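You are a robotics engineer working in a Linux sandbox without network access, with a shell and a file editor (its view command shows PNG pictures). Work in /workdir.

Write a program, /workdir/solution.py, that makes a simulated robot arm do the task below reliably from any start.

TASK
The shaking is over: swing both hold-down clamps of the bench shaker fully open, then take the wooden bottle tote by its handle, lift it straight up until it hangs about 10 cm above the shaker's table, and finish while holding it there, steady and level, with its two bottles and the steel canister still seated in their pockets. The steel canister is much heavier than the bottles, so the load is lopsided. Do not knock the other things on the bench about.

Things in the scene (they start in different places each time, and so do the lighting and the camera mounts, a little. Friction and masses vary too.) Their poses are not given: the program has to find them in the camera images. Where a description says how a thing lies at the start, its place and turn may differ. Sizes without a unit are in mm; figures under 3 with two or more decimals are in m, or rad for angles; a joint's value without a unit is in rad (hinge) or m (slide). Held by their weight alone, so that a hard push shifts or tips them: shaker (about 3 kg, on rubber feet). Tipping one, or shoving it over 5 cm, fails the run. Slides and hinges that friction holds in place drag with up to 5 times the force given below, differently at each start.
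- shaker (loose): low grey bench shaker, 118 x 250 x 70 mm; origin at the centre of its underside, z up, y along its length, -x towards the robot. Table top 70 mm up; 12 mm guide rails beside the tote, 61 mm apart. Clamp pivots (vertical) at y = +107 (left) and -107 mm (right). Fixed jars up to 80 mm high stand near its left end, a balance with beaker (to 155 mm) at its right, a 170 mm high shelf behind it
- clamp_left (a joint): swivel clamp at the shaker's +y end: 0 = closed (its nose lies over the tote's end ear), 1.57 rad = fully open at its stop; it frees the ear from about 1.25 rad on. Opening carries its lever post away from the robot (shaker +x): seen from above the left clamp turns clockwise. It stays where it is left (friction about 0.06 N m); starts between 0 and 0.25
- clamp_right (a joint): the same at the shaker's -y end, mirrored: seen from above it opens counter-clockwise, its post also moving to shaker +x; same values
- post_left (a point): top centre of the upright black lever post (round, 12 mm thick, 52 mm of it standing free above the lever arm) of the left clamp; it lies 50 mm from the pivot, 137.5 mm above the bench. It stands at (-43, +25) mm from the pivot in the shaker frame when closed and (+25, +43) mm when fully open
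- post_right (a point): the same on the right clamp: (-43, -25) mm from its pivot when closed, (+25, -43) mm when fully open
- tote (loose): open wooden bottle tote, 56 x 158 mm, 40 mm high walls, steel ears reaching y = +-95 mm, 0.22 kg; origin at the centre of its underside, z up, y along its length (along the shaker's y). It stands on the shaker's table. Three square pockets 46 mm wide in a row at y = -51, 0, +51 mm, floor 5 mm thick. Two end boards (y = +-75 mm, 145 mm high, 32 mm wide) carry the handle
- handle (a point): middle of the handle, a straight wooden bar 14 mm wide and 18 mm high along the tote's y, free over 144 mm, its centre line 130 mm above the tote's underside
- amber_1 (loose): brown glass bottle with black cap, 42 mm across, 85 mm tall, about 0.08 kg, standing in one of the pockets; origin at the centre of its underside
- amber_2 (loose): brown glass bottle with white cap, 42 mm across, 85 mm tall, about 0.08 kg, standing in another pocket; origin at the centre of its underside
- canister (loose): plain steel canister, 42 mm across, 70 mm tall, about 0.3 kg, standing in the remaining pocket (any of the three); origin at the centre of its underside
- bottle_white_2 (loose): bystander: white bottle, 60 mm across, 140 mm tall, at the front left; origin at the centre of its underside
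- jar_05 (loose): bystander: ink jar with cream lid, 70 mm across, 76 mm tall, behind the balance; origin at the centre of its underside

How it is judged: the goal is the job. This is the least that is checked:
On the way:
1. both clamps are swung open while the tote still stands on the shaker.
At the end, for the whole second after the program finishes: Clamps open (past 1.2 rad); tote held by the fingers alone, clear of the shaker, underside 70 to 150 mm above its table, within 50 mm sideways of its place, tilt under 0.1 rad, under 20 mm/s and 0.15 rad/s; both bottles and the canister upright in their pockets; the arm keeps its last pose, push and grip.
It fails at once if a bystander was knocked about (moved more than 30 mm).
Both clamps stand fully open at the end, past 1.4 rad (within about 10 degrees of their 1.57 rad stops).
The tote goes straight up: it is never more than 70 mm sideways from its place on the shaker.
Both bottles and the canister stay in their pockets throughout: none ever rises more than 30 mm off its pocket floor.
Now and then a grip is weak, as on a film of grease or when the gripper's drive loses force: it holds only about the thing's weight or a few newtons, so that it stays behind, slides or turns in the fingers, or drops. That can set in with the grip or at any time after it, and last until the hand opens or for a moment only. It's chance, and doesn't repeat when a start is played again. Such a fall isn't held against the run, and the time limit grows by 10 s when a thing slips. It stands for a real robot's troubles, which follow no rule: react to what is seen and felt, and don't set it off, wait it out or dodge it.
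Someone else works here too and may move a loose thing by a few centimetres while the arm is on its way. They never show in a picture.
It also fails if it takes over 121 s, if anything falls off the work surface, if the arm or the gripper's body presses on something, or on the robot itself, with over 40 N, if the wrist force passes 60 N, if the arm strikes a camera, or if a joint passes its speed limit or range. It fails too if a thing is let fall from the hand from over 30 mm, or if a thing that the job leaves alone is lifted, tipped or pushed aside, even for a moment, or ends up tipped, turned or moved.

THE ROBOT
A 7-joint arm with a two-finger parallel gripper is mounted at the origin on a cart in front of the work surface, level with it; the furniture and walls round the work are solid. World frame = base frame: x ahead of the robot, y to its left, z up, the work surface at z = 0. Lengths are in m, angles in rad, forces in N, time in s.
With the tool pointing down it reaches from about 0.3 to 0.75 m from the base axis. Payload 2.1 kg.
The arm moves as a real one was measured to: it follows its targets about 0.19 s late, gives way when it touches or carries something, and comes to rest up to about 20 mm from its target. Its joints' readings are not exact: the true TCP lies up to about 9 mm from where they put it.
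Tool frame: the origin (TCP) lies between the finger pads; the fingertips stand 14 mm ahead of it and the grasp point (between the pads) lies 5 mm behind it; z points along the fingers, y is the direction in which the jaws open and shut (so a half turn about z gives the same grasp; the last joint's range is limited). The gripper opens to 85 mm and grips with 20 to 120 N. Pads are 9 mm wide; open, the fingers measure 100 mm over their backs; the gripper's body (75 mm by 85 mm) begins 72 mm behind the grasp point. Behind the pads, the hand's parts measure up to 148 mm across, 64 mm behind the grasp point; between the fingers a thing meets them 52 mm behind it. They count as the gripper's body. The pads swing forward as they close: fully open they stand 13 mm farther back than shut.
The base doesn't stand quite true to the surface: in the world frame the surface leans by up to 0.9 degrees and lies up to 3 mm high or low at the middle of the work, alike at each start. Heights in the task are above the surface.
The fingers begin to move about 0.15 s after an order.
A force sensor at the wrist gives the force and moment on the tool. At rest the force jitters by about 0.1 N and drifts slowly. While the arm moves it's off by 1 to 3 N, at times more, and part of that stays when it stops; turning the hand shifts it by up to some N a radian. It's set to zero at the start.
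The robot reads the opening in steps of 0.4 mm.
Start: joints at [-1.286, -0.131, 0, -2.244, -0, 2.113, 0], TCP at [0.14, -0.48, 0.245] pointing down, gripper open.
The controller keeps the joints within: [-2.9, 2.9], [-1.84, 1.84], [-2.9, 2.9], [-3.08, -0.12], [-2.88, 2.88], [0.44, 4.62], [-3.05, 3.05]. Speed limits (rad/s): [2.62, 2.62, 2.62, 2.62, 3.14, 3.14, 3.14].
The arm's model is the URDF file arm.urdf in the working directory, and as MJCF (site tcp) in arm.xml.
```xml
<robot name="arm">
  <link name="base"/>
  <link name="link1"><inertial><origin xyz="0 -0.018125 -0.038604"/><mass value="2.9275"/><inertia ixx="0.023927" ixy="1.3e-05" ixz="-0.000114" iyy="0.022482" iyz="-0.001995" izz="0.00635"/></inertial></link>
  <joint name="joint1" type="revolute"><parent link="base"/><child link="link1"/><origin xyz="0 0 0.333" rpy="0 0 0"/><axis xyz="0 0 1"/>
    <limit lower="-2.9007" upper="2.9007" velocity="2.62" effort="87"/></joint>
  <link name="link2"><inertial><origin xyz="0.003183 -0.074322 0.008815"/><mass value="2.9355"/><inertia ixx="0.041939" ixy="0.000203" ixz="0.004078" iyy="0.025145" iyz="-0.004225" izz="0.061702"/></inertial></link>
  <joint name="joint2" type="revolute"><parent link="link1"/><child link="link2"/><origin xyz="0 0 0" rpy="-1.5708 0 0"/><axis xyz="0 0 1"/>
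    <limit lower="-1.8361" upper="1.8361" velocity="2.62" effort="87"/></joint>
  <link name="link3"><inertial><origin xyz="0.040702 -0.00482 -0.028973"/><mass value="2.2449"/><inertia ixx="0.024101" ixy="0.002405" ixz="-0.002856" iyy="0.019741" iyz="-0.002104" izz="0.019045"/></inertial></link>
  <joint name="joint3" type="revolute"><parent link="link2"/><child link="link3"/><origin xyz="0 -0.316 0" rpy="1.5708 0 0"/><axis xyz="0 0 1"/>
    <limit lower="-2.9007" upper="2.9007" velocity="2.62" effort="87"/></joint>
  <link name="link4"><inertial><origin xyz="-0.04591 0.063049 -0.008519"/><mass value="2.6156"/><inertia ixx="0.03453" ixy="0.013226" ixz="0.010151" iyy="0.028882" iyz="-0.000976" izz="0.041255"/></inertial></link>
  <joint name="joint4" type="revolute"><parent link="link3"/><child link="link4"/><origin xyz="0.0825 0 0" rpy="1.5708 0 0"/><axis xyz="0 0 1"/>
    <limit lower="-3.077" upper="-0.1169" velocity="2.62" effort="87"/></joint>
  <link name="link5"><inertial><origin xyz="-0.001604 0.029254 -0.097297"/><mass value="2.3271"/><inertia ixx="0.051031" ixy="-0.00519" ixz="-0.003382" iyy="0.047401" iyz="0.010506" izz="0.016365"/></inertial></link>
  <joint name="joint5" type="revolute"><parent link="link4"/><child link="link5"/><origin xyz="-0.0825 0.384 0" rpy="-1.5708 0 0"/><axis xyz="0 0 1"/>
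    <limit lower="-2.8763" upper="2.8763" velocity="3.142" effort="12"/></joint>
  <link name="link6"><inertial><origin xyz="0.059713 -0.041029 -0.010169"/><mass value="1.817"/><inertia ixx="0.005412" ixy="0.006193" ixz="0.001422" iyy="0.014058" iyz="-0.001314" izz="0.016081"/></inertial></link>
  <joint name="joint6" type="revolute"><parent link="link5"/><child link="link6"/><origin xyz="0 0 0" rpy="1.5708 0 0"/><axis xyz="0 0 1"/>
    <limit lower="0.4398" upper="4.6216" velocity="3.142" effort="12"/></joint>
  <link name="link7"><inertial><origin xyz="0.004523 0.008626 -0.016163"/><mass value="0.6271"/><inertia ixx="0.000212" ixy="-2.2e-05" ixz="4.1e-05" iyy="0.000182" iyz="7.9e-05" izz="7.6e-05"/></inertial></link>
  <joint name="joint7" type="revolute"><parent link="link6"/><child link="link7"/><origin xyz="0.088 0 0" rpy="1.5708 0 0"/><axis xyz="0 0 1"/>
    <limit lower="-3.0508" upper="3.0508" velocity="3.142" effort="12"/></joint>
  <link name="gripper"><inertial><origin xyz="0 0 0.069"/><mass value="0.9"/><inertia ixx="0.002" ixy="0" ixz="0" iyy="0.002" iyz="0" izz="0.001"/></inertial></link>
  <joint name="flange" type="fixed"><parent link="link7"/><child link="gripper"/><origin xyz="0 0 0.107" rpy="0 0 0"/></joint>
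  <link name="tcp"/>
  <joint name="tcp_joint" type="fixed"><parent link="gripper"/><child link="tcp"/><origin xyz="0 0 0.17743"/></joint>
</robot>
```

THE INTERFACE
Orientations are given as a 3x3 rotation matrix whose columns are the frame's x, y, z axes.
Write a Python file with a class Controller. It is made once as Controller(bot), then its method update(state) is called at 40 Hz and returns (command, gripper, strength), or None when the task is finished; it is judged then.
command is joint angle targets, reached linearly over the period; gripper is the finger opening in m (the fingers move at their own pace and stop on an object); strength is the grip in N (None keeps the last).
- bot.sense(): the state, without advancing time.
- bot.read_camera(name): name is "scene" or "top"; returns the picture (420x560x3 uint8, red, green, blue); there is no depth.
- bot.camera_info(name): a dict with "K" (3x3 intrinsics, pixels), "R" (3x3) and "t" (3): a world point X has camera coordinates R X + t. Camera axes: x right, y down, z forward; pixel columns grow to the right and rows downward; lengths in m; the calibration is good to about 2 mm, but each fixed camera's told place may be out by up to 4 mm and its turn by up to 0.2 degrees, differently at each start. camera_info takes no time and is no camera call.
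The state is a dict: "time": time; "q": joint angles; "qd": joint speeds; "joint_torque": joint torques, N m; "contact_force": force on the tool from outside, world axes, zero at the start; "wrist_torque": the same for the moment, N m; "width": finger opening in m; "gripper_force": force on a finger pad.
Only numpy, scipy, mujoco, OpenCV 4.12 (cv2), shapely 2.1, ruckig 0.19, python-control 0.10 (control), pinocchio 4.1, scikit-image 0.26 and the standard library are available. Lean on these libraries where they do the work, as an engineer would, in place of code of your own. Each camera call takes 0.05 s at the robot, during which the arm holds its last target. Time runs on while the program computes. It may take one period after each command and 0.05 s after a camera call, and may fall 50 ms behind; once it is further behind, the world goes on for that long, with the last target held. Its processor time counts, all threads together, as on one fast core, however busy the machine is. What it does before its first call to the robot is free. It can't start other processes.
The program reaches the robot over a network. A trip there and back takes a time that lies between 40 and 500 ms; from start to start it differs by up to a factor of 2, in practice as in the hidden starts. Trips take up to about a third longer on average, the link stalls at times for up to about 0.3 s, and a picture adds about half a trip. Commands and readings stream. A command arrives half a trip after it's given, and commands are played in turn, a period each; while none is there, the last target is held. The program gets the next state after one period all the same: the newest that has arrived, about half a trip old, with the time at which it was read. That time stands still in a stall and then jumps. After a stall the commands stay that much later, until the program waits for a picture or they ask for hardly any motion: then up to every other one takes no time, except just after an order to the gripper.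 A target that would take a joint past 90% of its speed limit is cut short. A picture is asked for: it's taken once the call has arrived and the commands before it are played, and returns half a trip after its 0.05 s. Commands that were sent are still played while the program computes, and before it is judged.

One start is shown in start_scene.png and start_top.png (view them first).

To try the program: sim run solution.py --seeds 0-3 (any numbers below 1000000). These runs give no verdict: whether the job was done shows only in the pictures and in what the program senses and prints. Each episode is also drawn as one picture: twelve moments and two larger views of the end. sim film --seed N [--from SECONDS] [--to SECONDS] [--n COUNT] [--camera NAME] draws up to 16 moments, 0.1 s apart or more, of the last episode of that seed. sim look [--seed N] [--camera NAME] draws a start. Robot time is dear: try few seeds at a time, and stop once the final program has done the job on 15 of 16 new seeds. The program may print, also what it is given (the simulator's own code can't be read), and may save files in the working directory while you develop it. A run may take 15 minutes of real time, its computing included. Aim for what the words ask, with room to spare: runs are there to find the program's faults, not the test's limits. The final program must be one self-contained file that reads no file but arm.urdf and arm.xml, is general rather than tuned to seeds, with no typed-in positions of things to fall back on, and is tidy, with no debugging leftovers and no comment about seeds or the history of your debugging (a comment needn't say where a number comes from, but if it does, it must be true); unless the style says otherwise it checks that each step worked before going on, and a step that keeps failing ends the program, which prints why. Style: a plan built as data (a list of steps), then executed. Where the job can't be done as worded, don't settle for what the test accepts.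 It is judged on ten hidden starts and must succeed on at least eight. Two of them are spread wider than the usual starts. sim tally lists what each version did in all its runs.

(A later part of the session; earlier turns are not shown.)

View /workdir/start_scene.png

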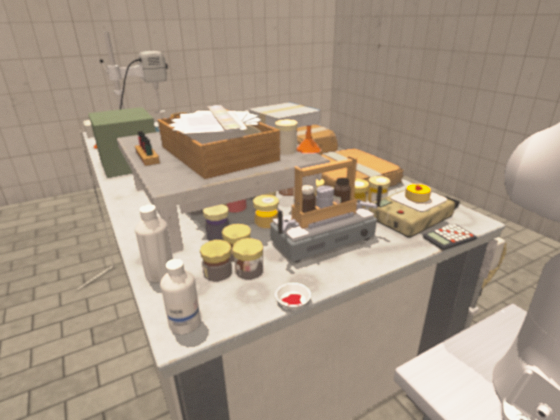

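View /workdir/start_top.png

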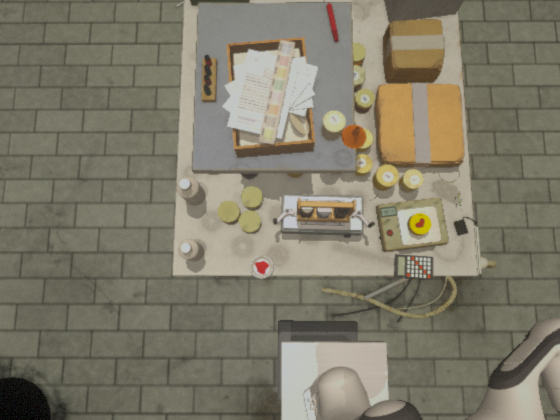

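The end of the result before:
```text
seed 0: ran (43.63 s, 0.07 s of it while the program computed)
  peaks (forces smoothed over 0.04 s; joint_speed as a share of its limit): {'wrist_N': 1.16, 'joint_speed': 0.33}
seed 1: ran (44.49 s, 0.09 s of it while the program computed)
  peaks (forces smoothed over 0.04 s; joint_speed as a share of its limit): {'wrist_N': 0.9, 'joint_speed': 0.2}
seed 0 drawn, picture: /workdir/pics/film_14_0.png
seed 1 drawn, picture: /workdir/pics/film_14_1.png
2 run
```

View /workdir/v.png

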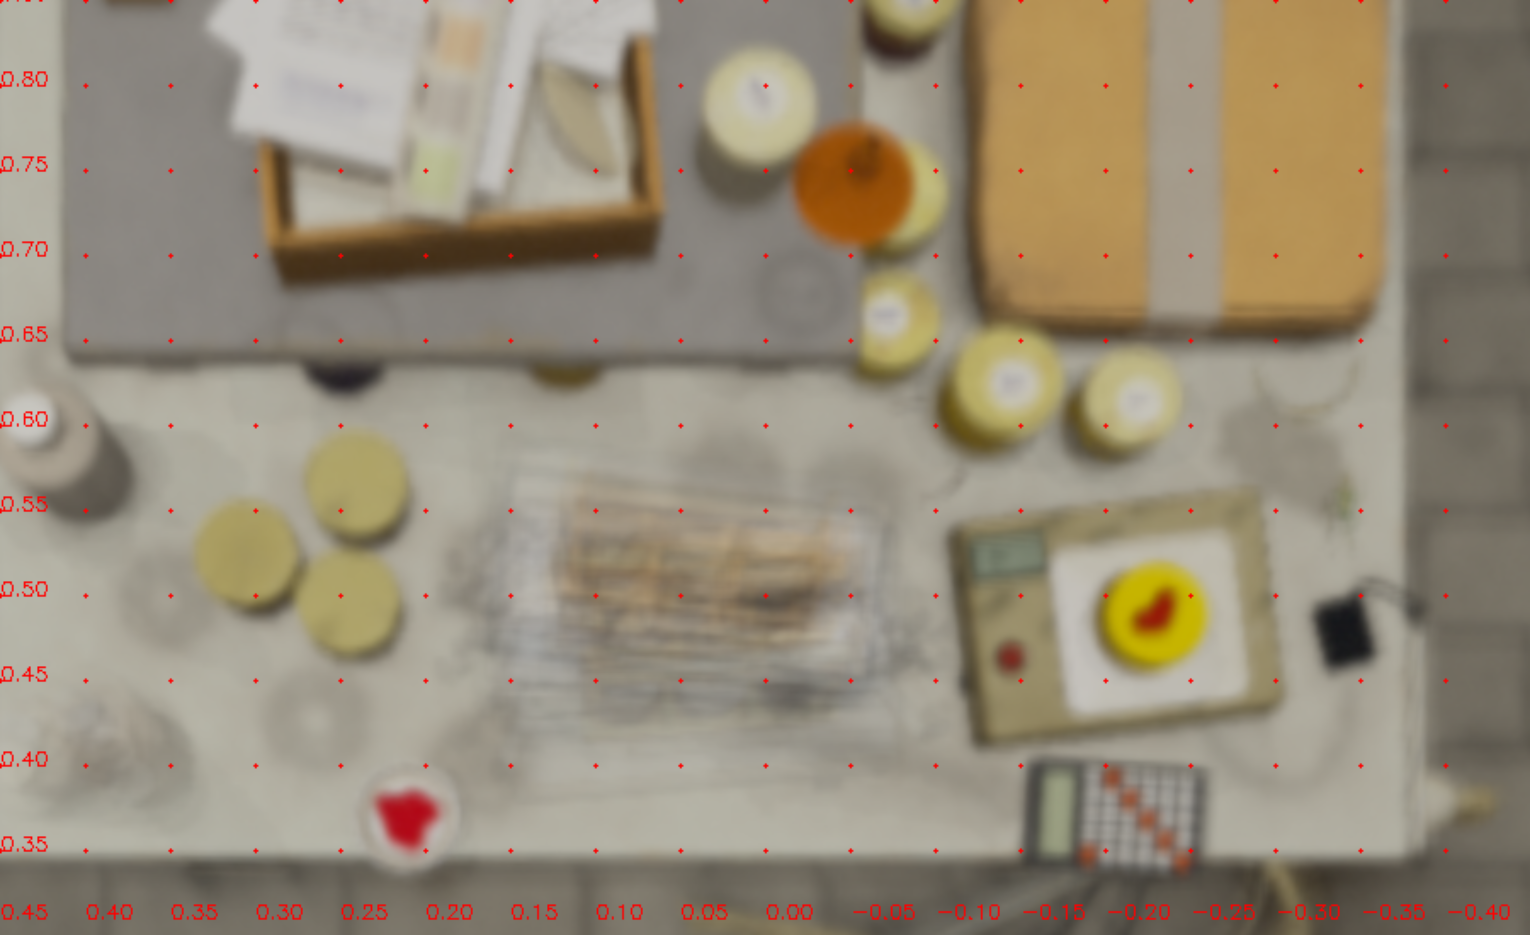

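```bash
cd /workdir; cat > an.py <<'E'
exec(open('vision.py').read()+open('kin.py').read())
import pickle,glob
def plot(series,t,W=1700,H=210):
    out=[]
    for name,Y in series:
        Y=np.array(Y).reshape(len(t),-1);im=np.full((H,W,3),255,np.uint8);lo,hi=Y.min(),Y.max()+1e-9
        X=((t-t[0])/(t[-1]-t[0])*(W-1))
        for s in range(int(t[0])+1,int(t[-1])+1):
            x=int((s-t[0])/(t[-1]-t[0])*W);cv2.line(im,(x,0),(x,H),(230,230,230));cv2.putText(im,str(s),(x,H-3),0,.35,(0,0,0))
        y0=int(H-1-(0-lo)/(hi-lo)*(H-1));cv2.line(im,(0,y0),(W,y0),(180,180,180));cv2.line(im,(0,0),(W,0),(0,0,0))
        for k in range(Y.shape[1]):
            cv2.polylines(im,[np.c_[X,H-1-(Y[:,k]-lo)/(hi-lo)*(H-1)].astype(np.int32)],False,[(0,0,255),(0,160,0),(255,0,0),(0,0,0),(200,0,200),(0,180,180),(180,180,0)][k])
        cv2.putText(im,f'{name} [{lo:.3g},{hi:.3g}]',(5,18),0,.6,(0,0,0));out.append(im)
    return np.vstack(out)
if __name__=='__main__':
  k=Kinematics();P=[];I=[]
  for f in sorted(glob.glob('data/e*.pkl')):
    log,pics=pickle.load(open(f,'rb'))
    t=np.array([s['time'] for s,_ in log]);q=np.array([s['q'] for s,_ in log]);c=np.array([c for _,c in log])
    best=min(range(40),key=lambda d:np.std((c[:len(c)-d]-q[d:])[:,6]));print(best)
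    cs=np.vstack([c[:1]]*best+[c[:-best]])
    e=np.array([k.error(k.forward(a),b) for a,b in zip(cs,q)])
    P.append(plot([('dq',cs-q),('e mm',e[:,:3]*1e3),('F',[s['contact_force'] for s,_ in log]),('M',[s['wrist_torque'] for s,_ in log])],t))
    r=[]
    for d in pics[1:]:
        col=[]
        for cam in('scene','top'):
            v=View(d[cam][0],d[cam+'_info'],[]);T=k.forward(d['st']['q']);u,w=v.project(T.p).astype(int)
            im=cv2.resize(d[cam][0][w-70:w+30,u-45:u+45,::-1],None,fx=4,fy=4,interpolation=cv2.INTER_CUBIC)
            for s in(1,-1):
                px=v.project(T(np.array([0,s*(d['st']['width']/2+.00375),.014-.013*(d['st']['width']>.08)-.002*(d['st']['width']<.08)])))
                cv2.circle(im,tuple(((px-[u-45,w-70]+.5)*4).astype(int)),2,(0,0,255),-1)
            col.append(im)
        r.append(np.vstack(col))
    I.append(np.hstack(r))
  cv2.imwrite('v.png',np.vstack(P));cv2.imwrite('w.png',np.vstack(I))
E
python an.py
```

View /workdir/v.png

View /workdir/w.png

View /workdir/pics/film_14_0.png

```text
35
34
```

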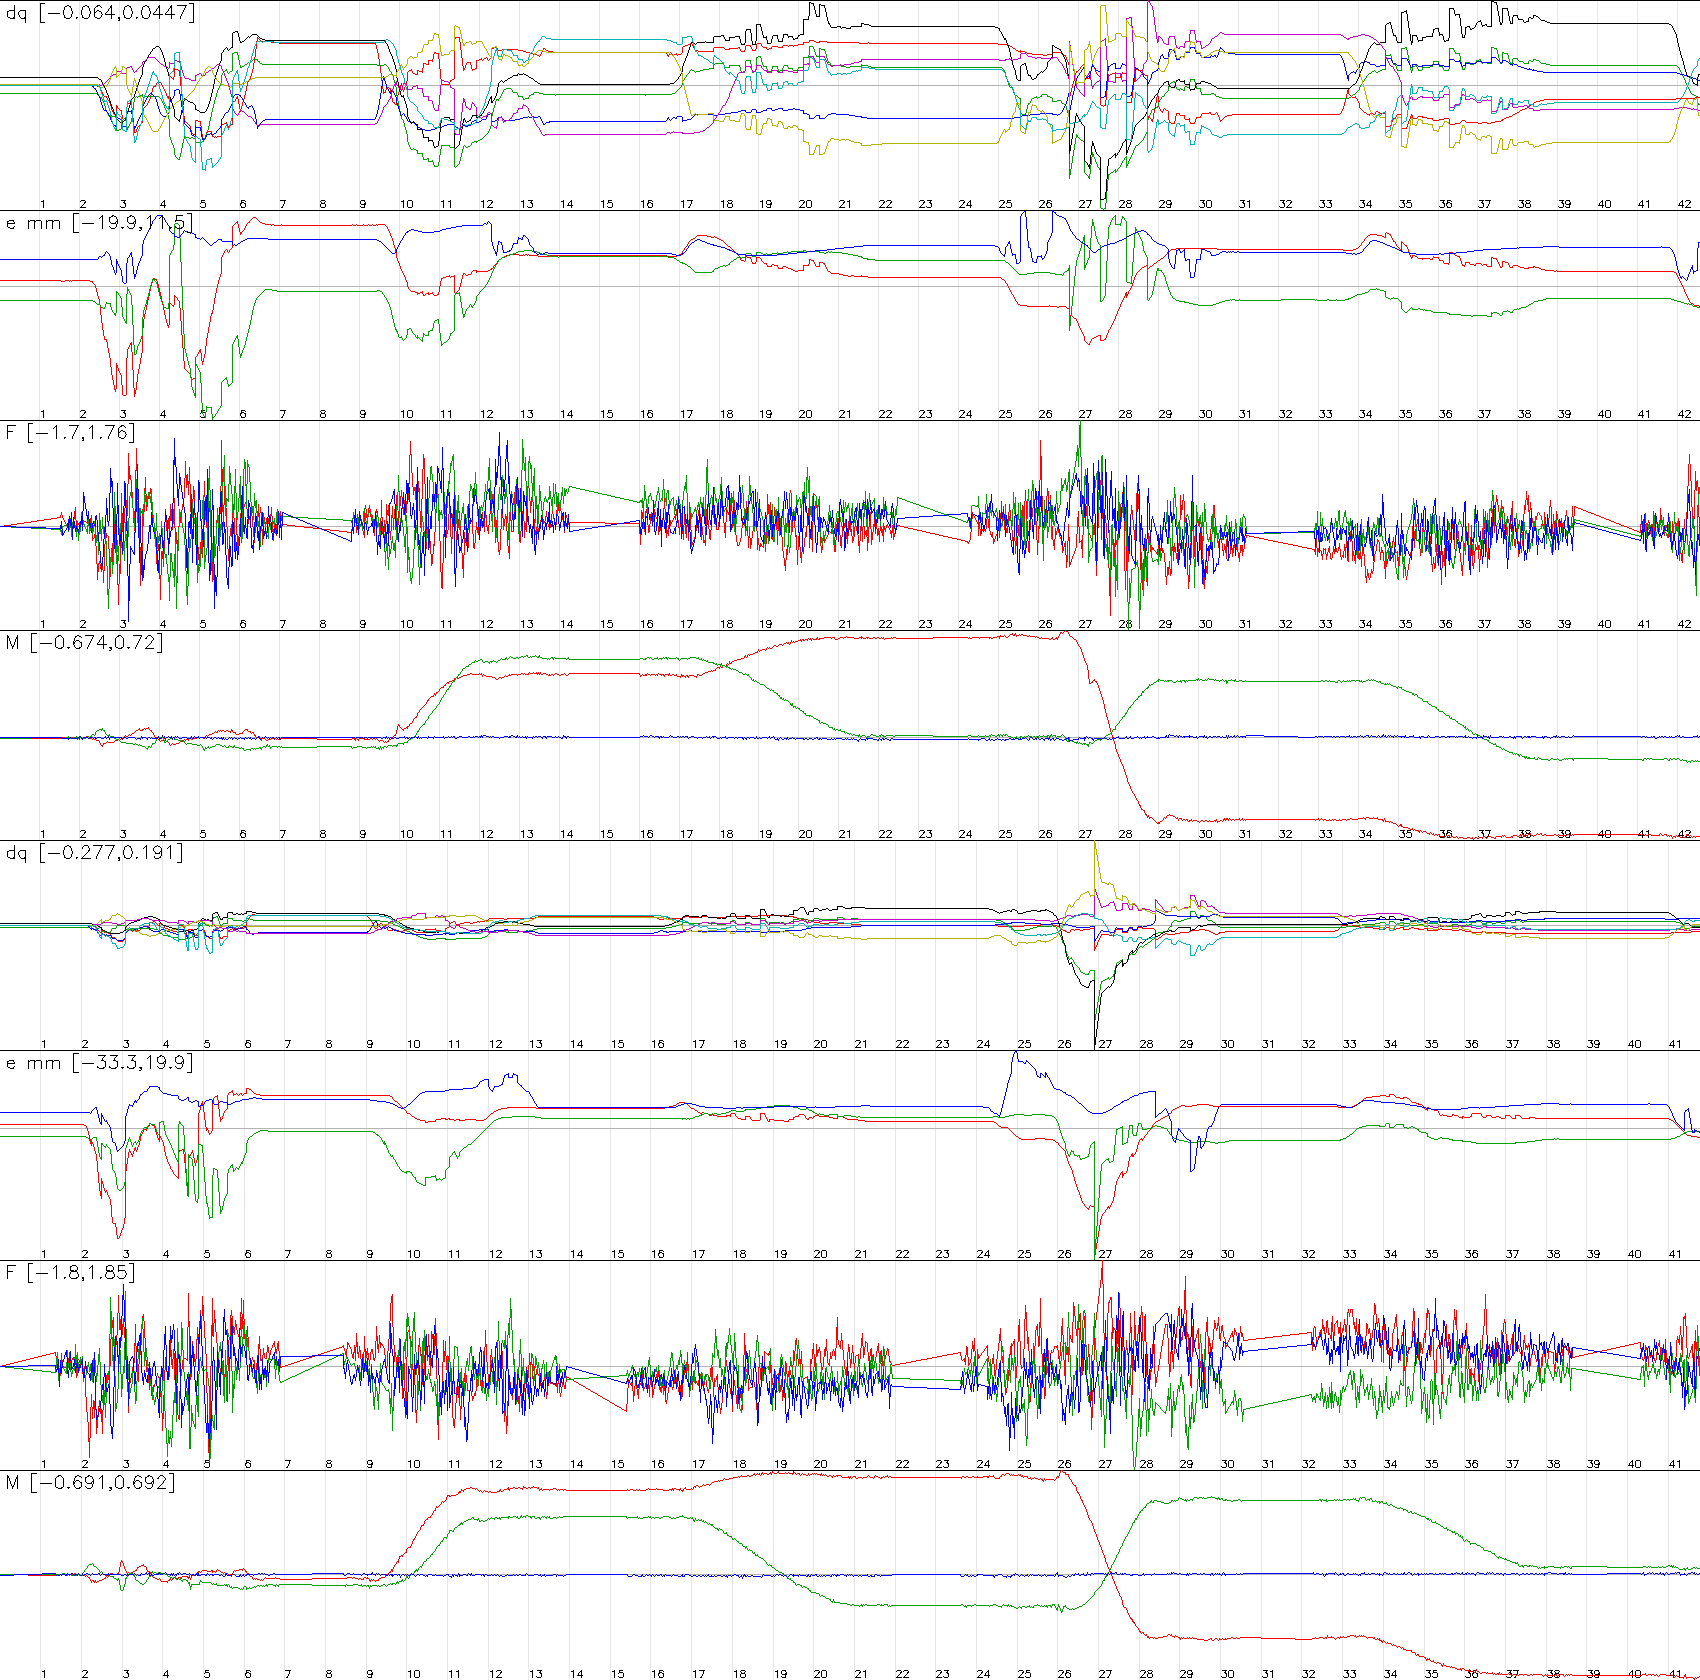

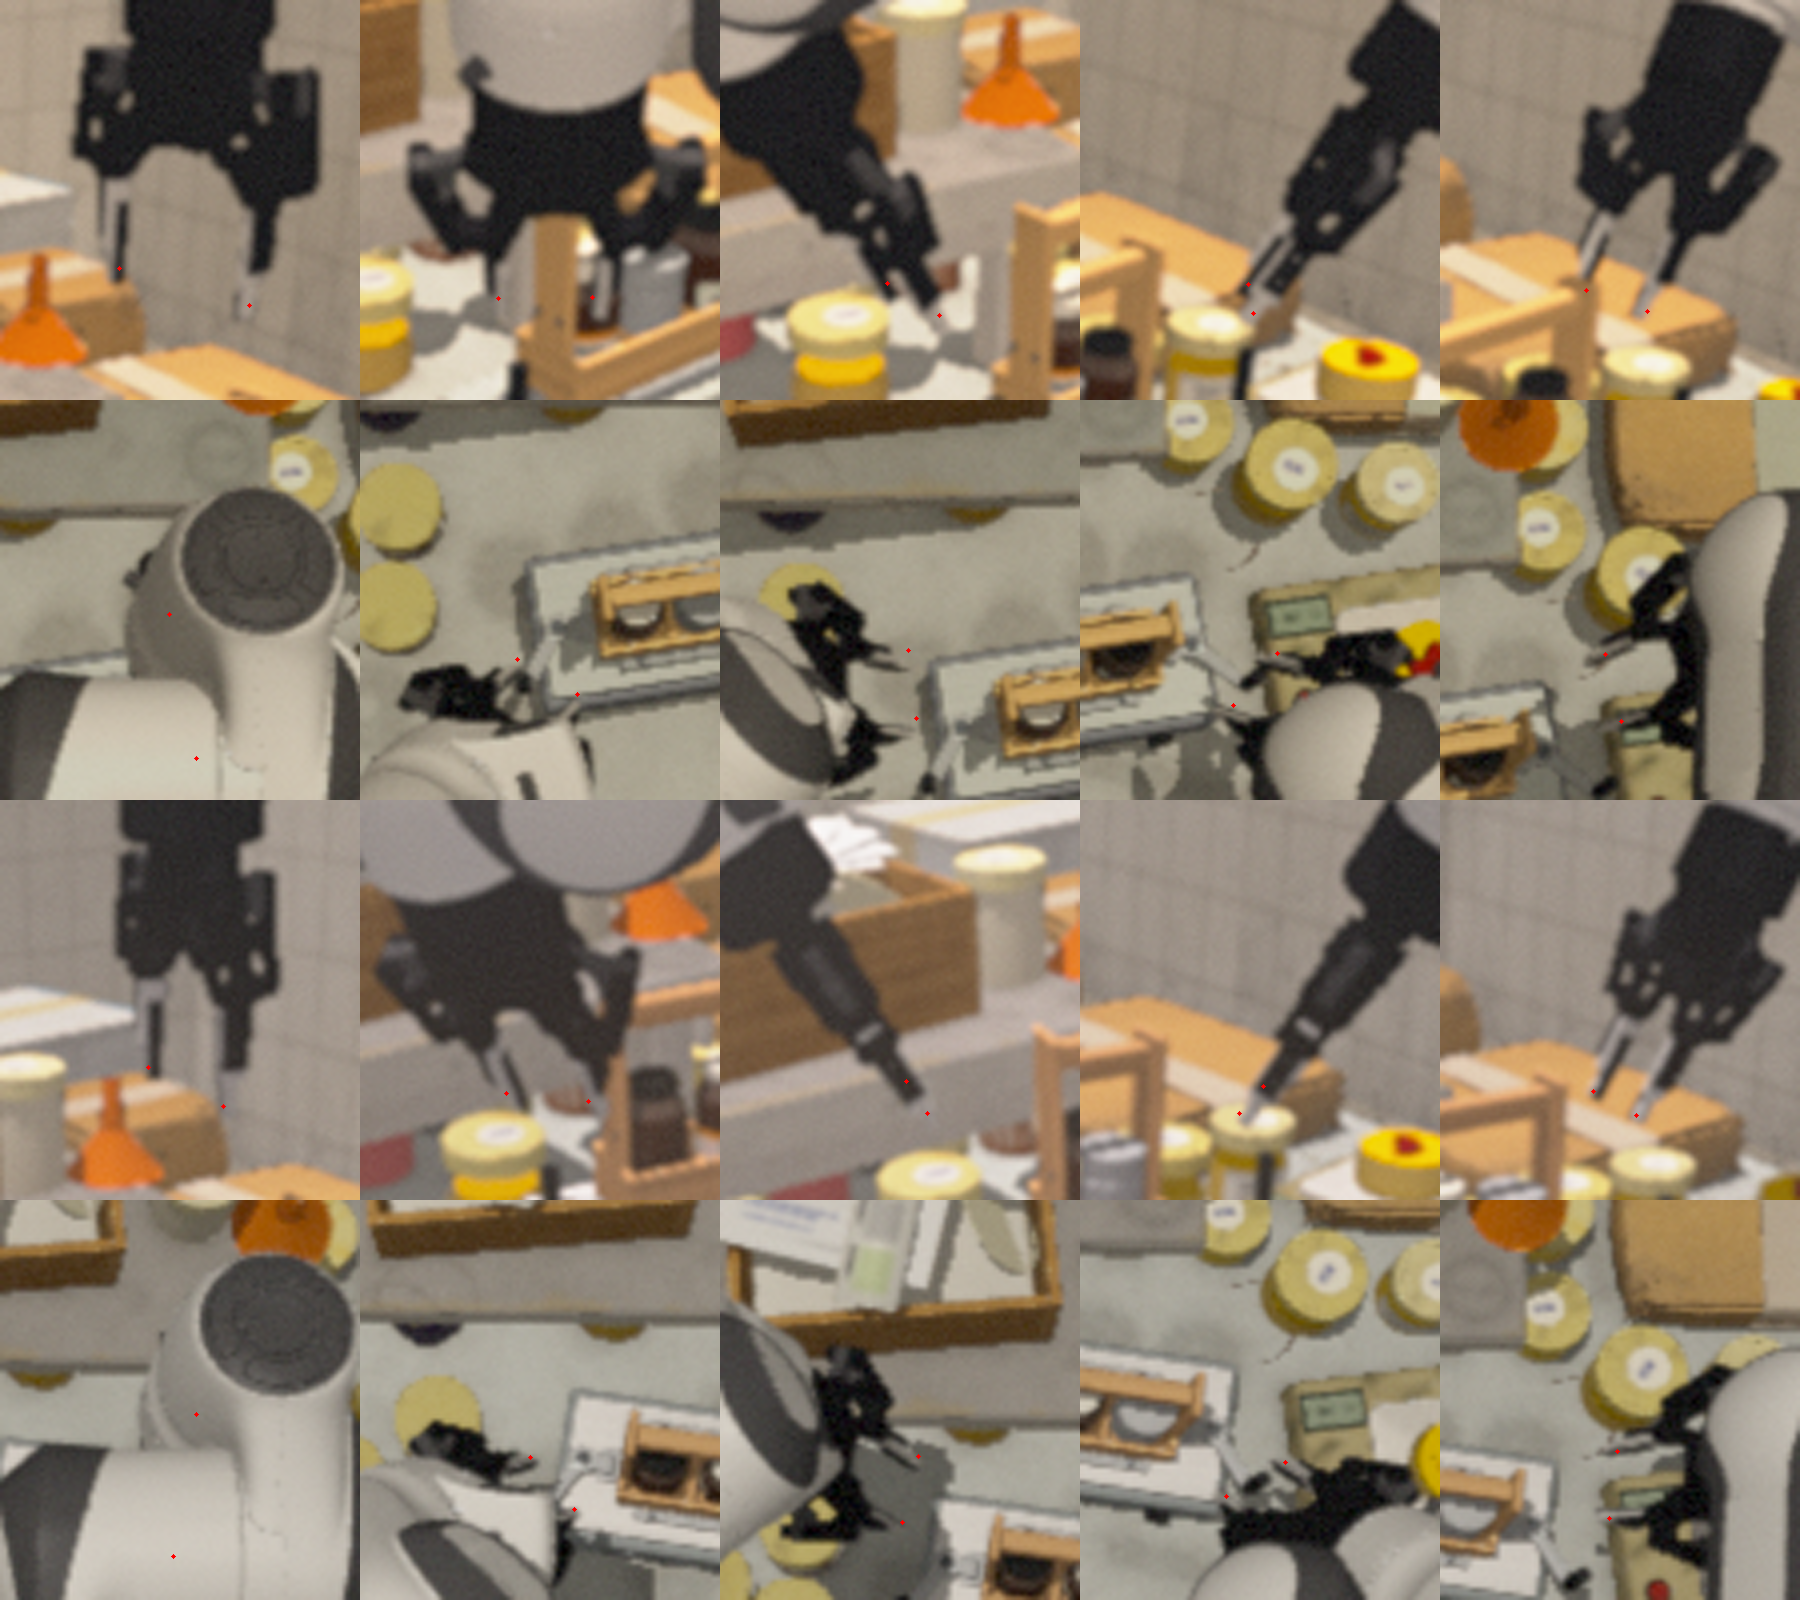

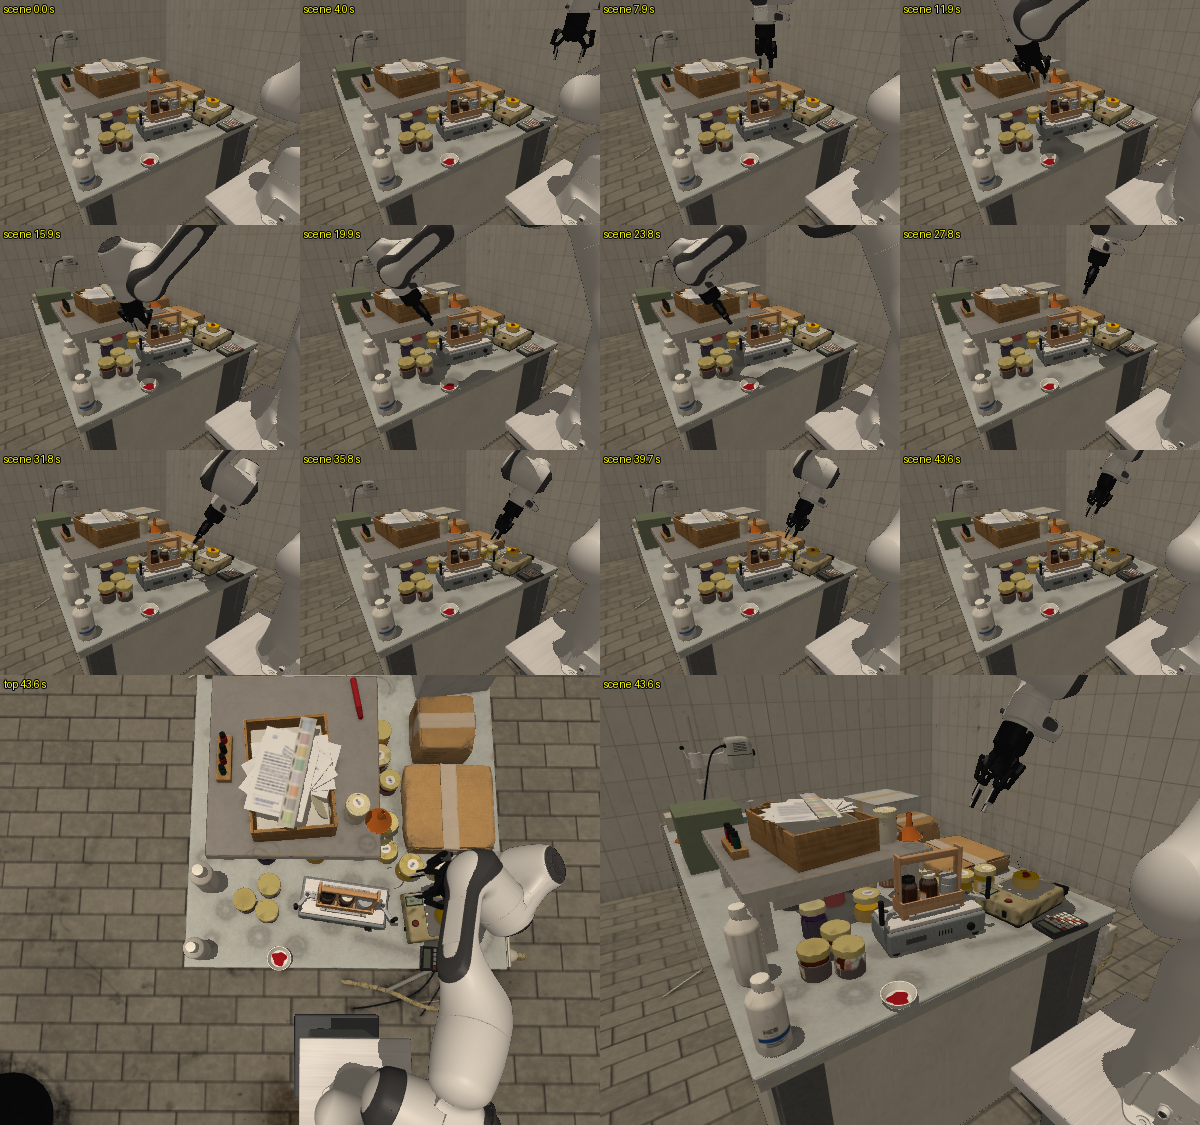

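```bash
cd /workdir; cat > an2.py <<'E'
from an import *
from scipy.optimize import least_squares
from scipy.ndimage import gaussian_filter1d as gf
np.set_printoptions(precision=3,suppress=True,linewidth=200)
k=Kinematics();P=[];D=[]
for f in sorted(glob.glob('data/e*.pkl')):
    log,pics=pickle.load(open(f,'rb'))
    t=np.array([s['time'] for s,_ in log]);q=np.array([s['q'] for s,_ in log]);c=np.array([c for _,c in log]);qd=np.array([s['qd'] for s,_ in log])
    tau=np.array([s['joint_torque'] for s,_ in log]);g=[]
    for a in q:
        k.data.qpos[:]=a;mujoco.mj_forward(k.model,k.data);g.append(k.data.qfrc_bias.copy())
    r=tau-g
    d=33
    cs=np.vstack([c[:1]]*d+[c[:-d]])
    Kq=np.diag([40,30,50,25,35,25,10.]);Kx=np.diag([750,750,750,15,15,15.])
    u=np.array([(Kq+k.jacobian(a).T@Kx@k.jacobian(a))@(b-a) for a,b in zip(q,cs)])
    P.append(plot([('tau-g',r),('u',np.clip(u,-5,5)),('qd',np.clip(qd,-.1,.1)),('dt',np.clip(t-np.arange(len(t))*.025,0,99)%1.0)],t))
    for i in range(40,len(t)-1):
        if t[i+1]-t[i]>1: print(c[i]-q[i+1],r[i-10:i].mean(0))
cv2.imwrite('v.png',np.vstack(P))
E
python an2.py
```

View /workdir/v.png

```text
[ 0.028  0.011 -0.022  0.023 -0.021  0.005  0.023] [ 0.641 -0.462 -1.203  2.643 -0.764  0.89   0.374]
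[ 0.02  -0.005 -0.021  0.001 -0.026  0.017  0.025] [ 0.722 -0.903 -1.047  1.261 -0.909  0.984  0.36 ]
[ 0.022  0.009 -0.017  0.031  0.014 -0.03   0.008] [ 0.583 -0.777 -1.062  2.273  0.625 -0.512  0.365]
[-0.018 -0.006  0.019 -0.001  0.027  0.017 -0.026] [-0.905 -0.956  0.509  1.292  1.023  0.896 -0.359]
[-0.007  0.011  0.007  0.032 -0.012 -0.03  -0.009] [-0.142 -0.662  0.58   2.353 -0.496 -0.559 -0.371]
[ 0.027  0.01  -0.022  0.026 -0.02  -0.003  0.022] [ 0.607 -0.605 -1.114  2.643 -0.769  0.633  0.371]
[ 0.02  -0.008 -0.019 -0.003 -0.023  0.017  0.023] [ 0.62  -1.242 -1.017  1.109 -0.996  0.875  0.372]
[-0.001  0.013 -0.     0.038  0.013 -0.03   0.008] [-1.05  -0.96  -0.736  2.309  0.595 -0.557  0.359]
[-0.016 -0.004  0.02   0.002  0.028  0.019 -0.028] [-0.849 -0.92   0.577  1.505  0.916  1.046 -0.366]
[-0.019  0.009  0.015  0.03  -0.012 -0.029 -0.009] [-0.995 -0.676  0.536  2.442 -0.516 -0.494 -0.361]
```

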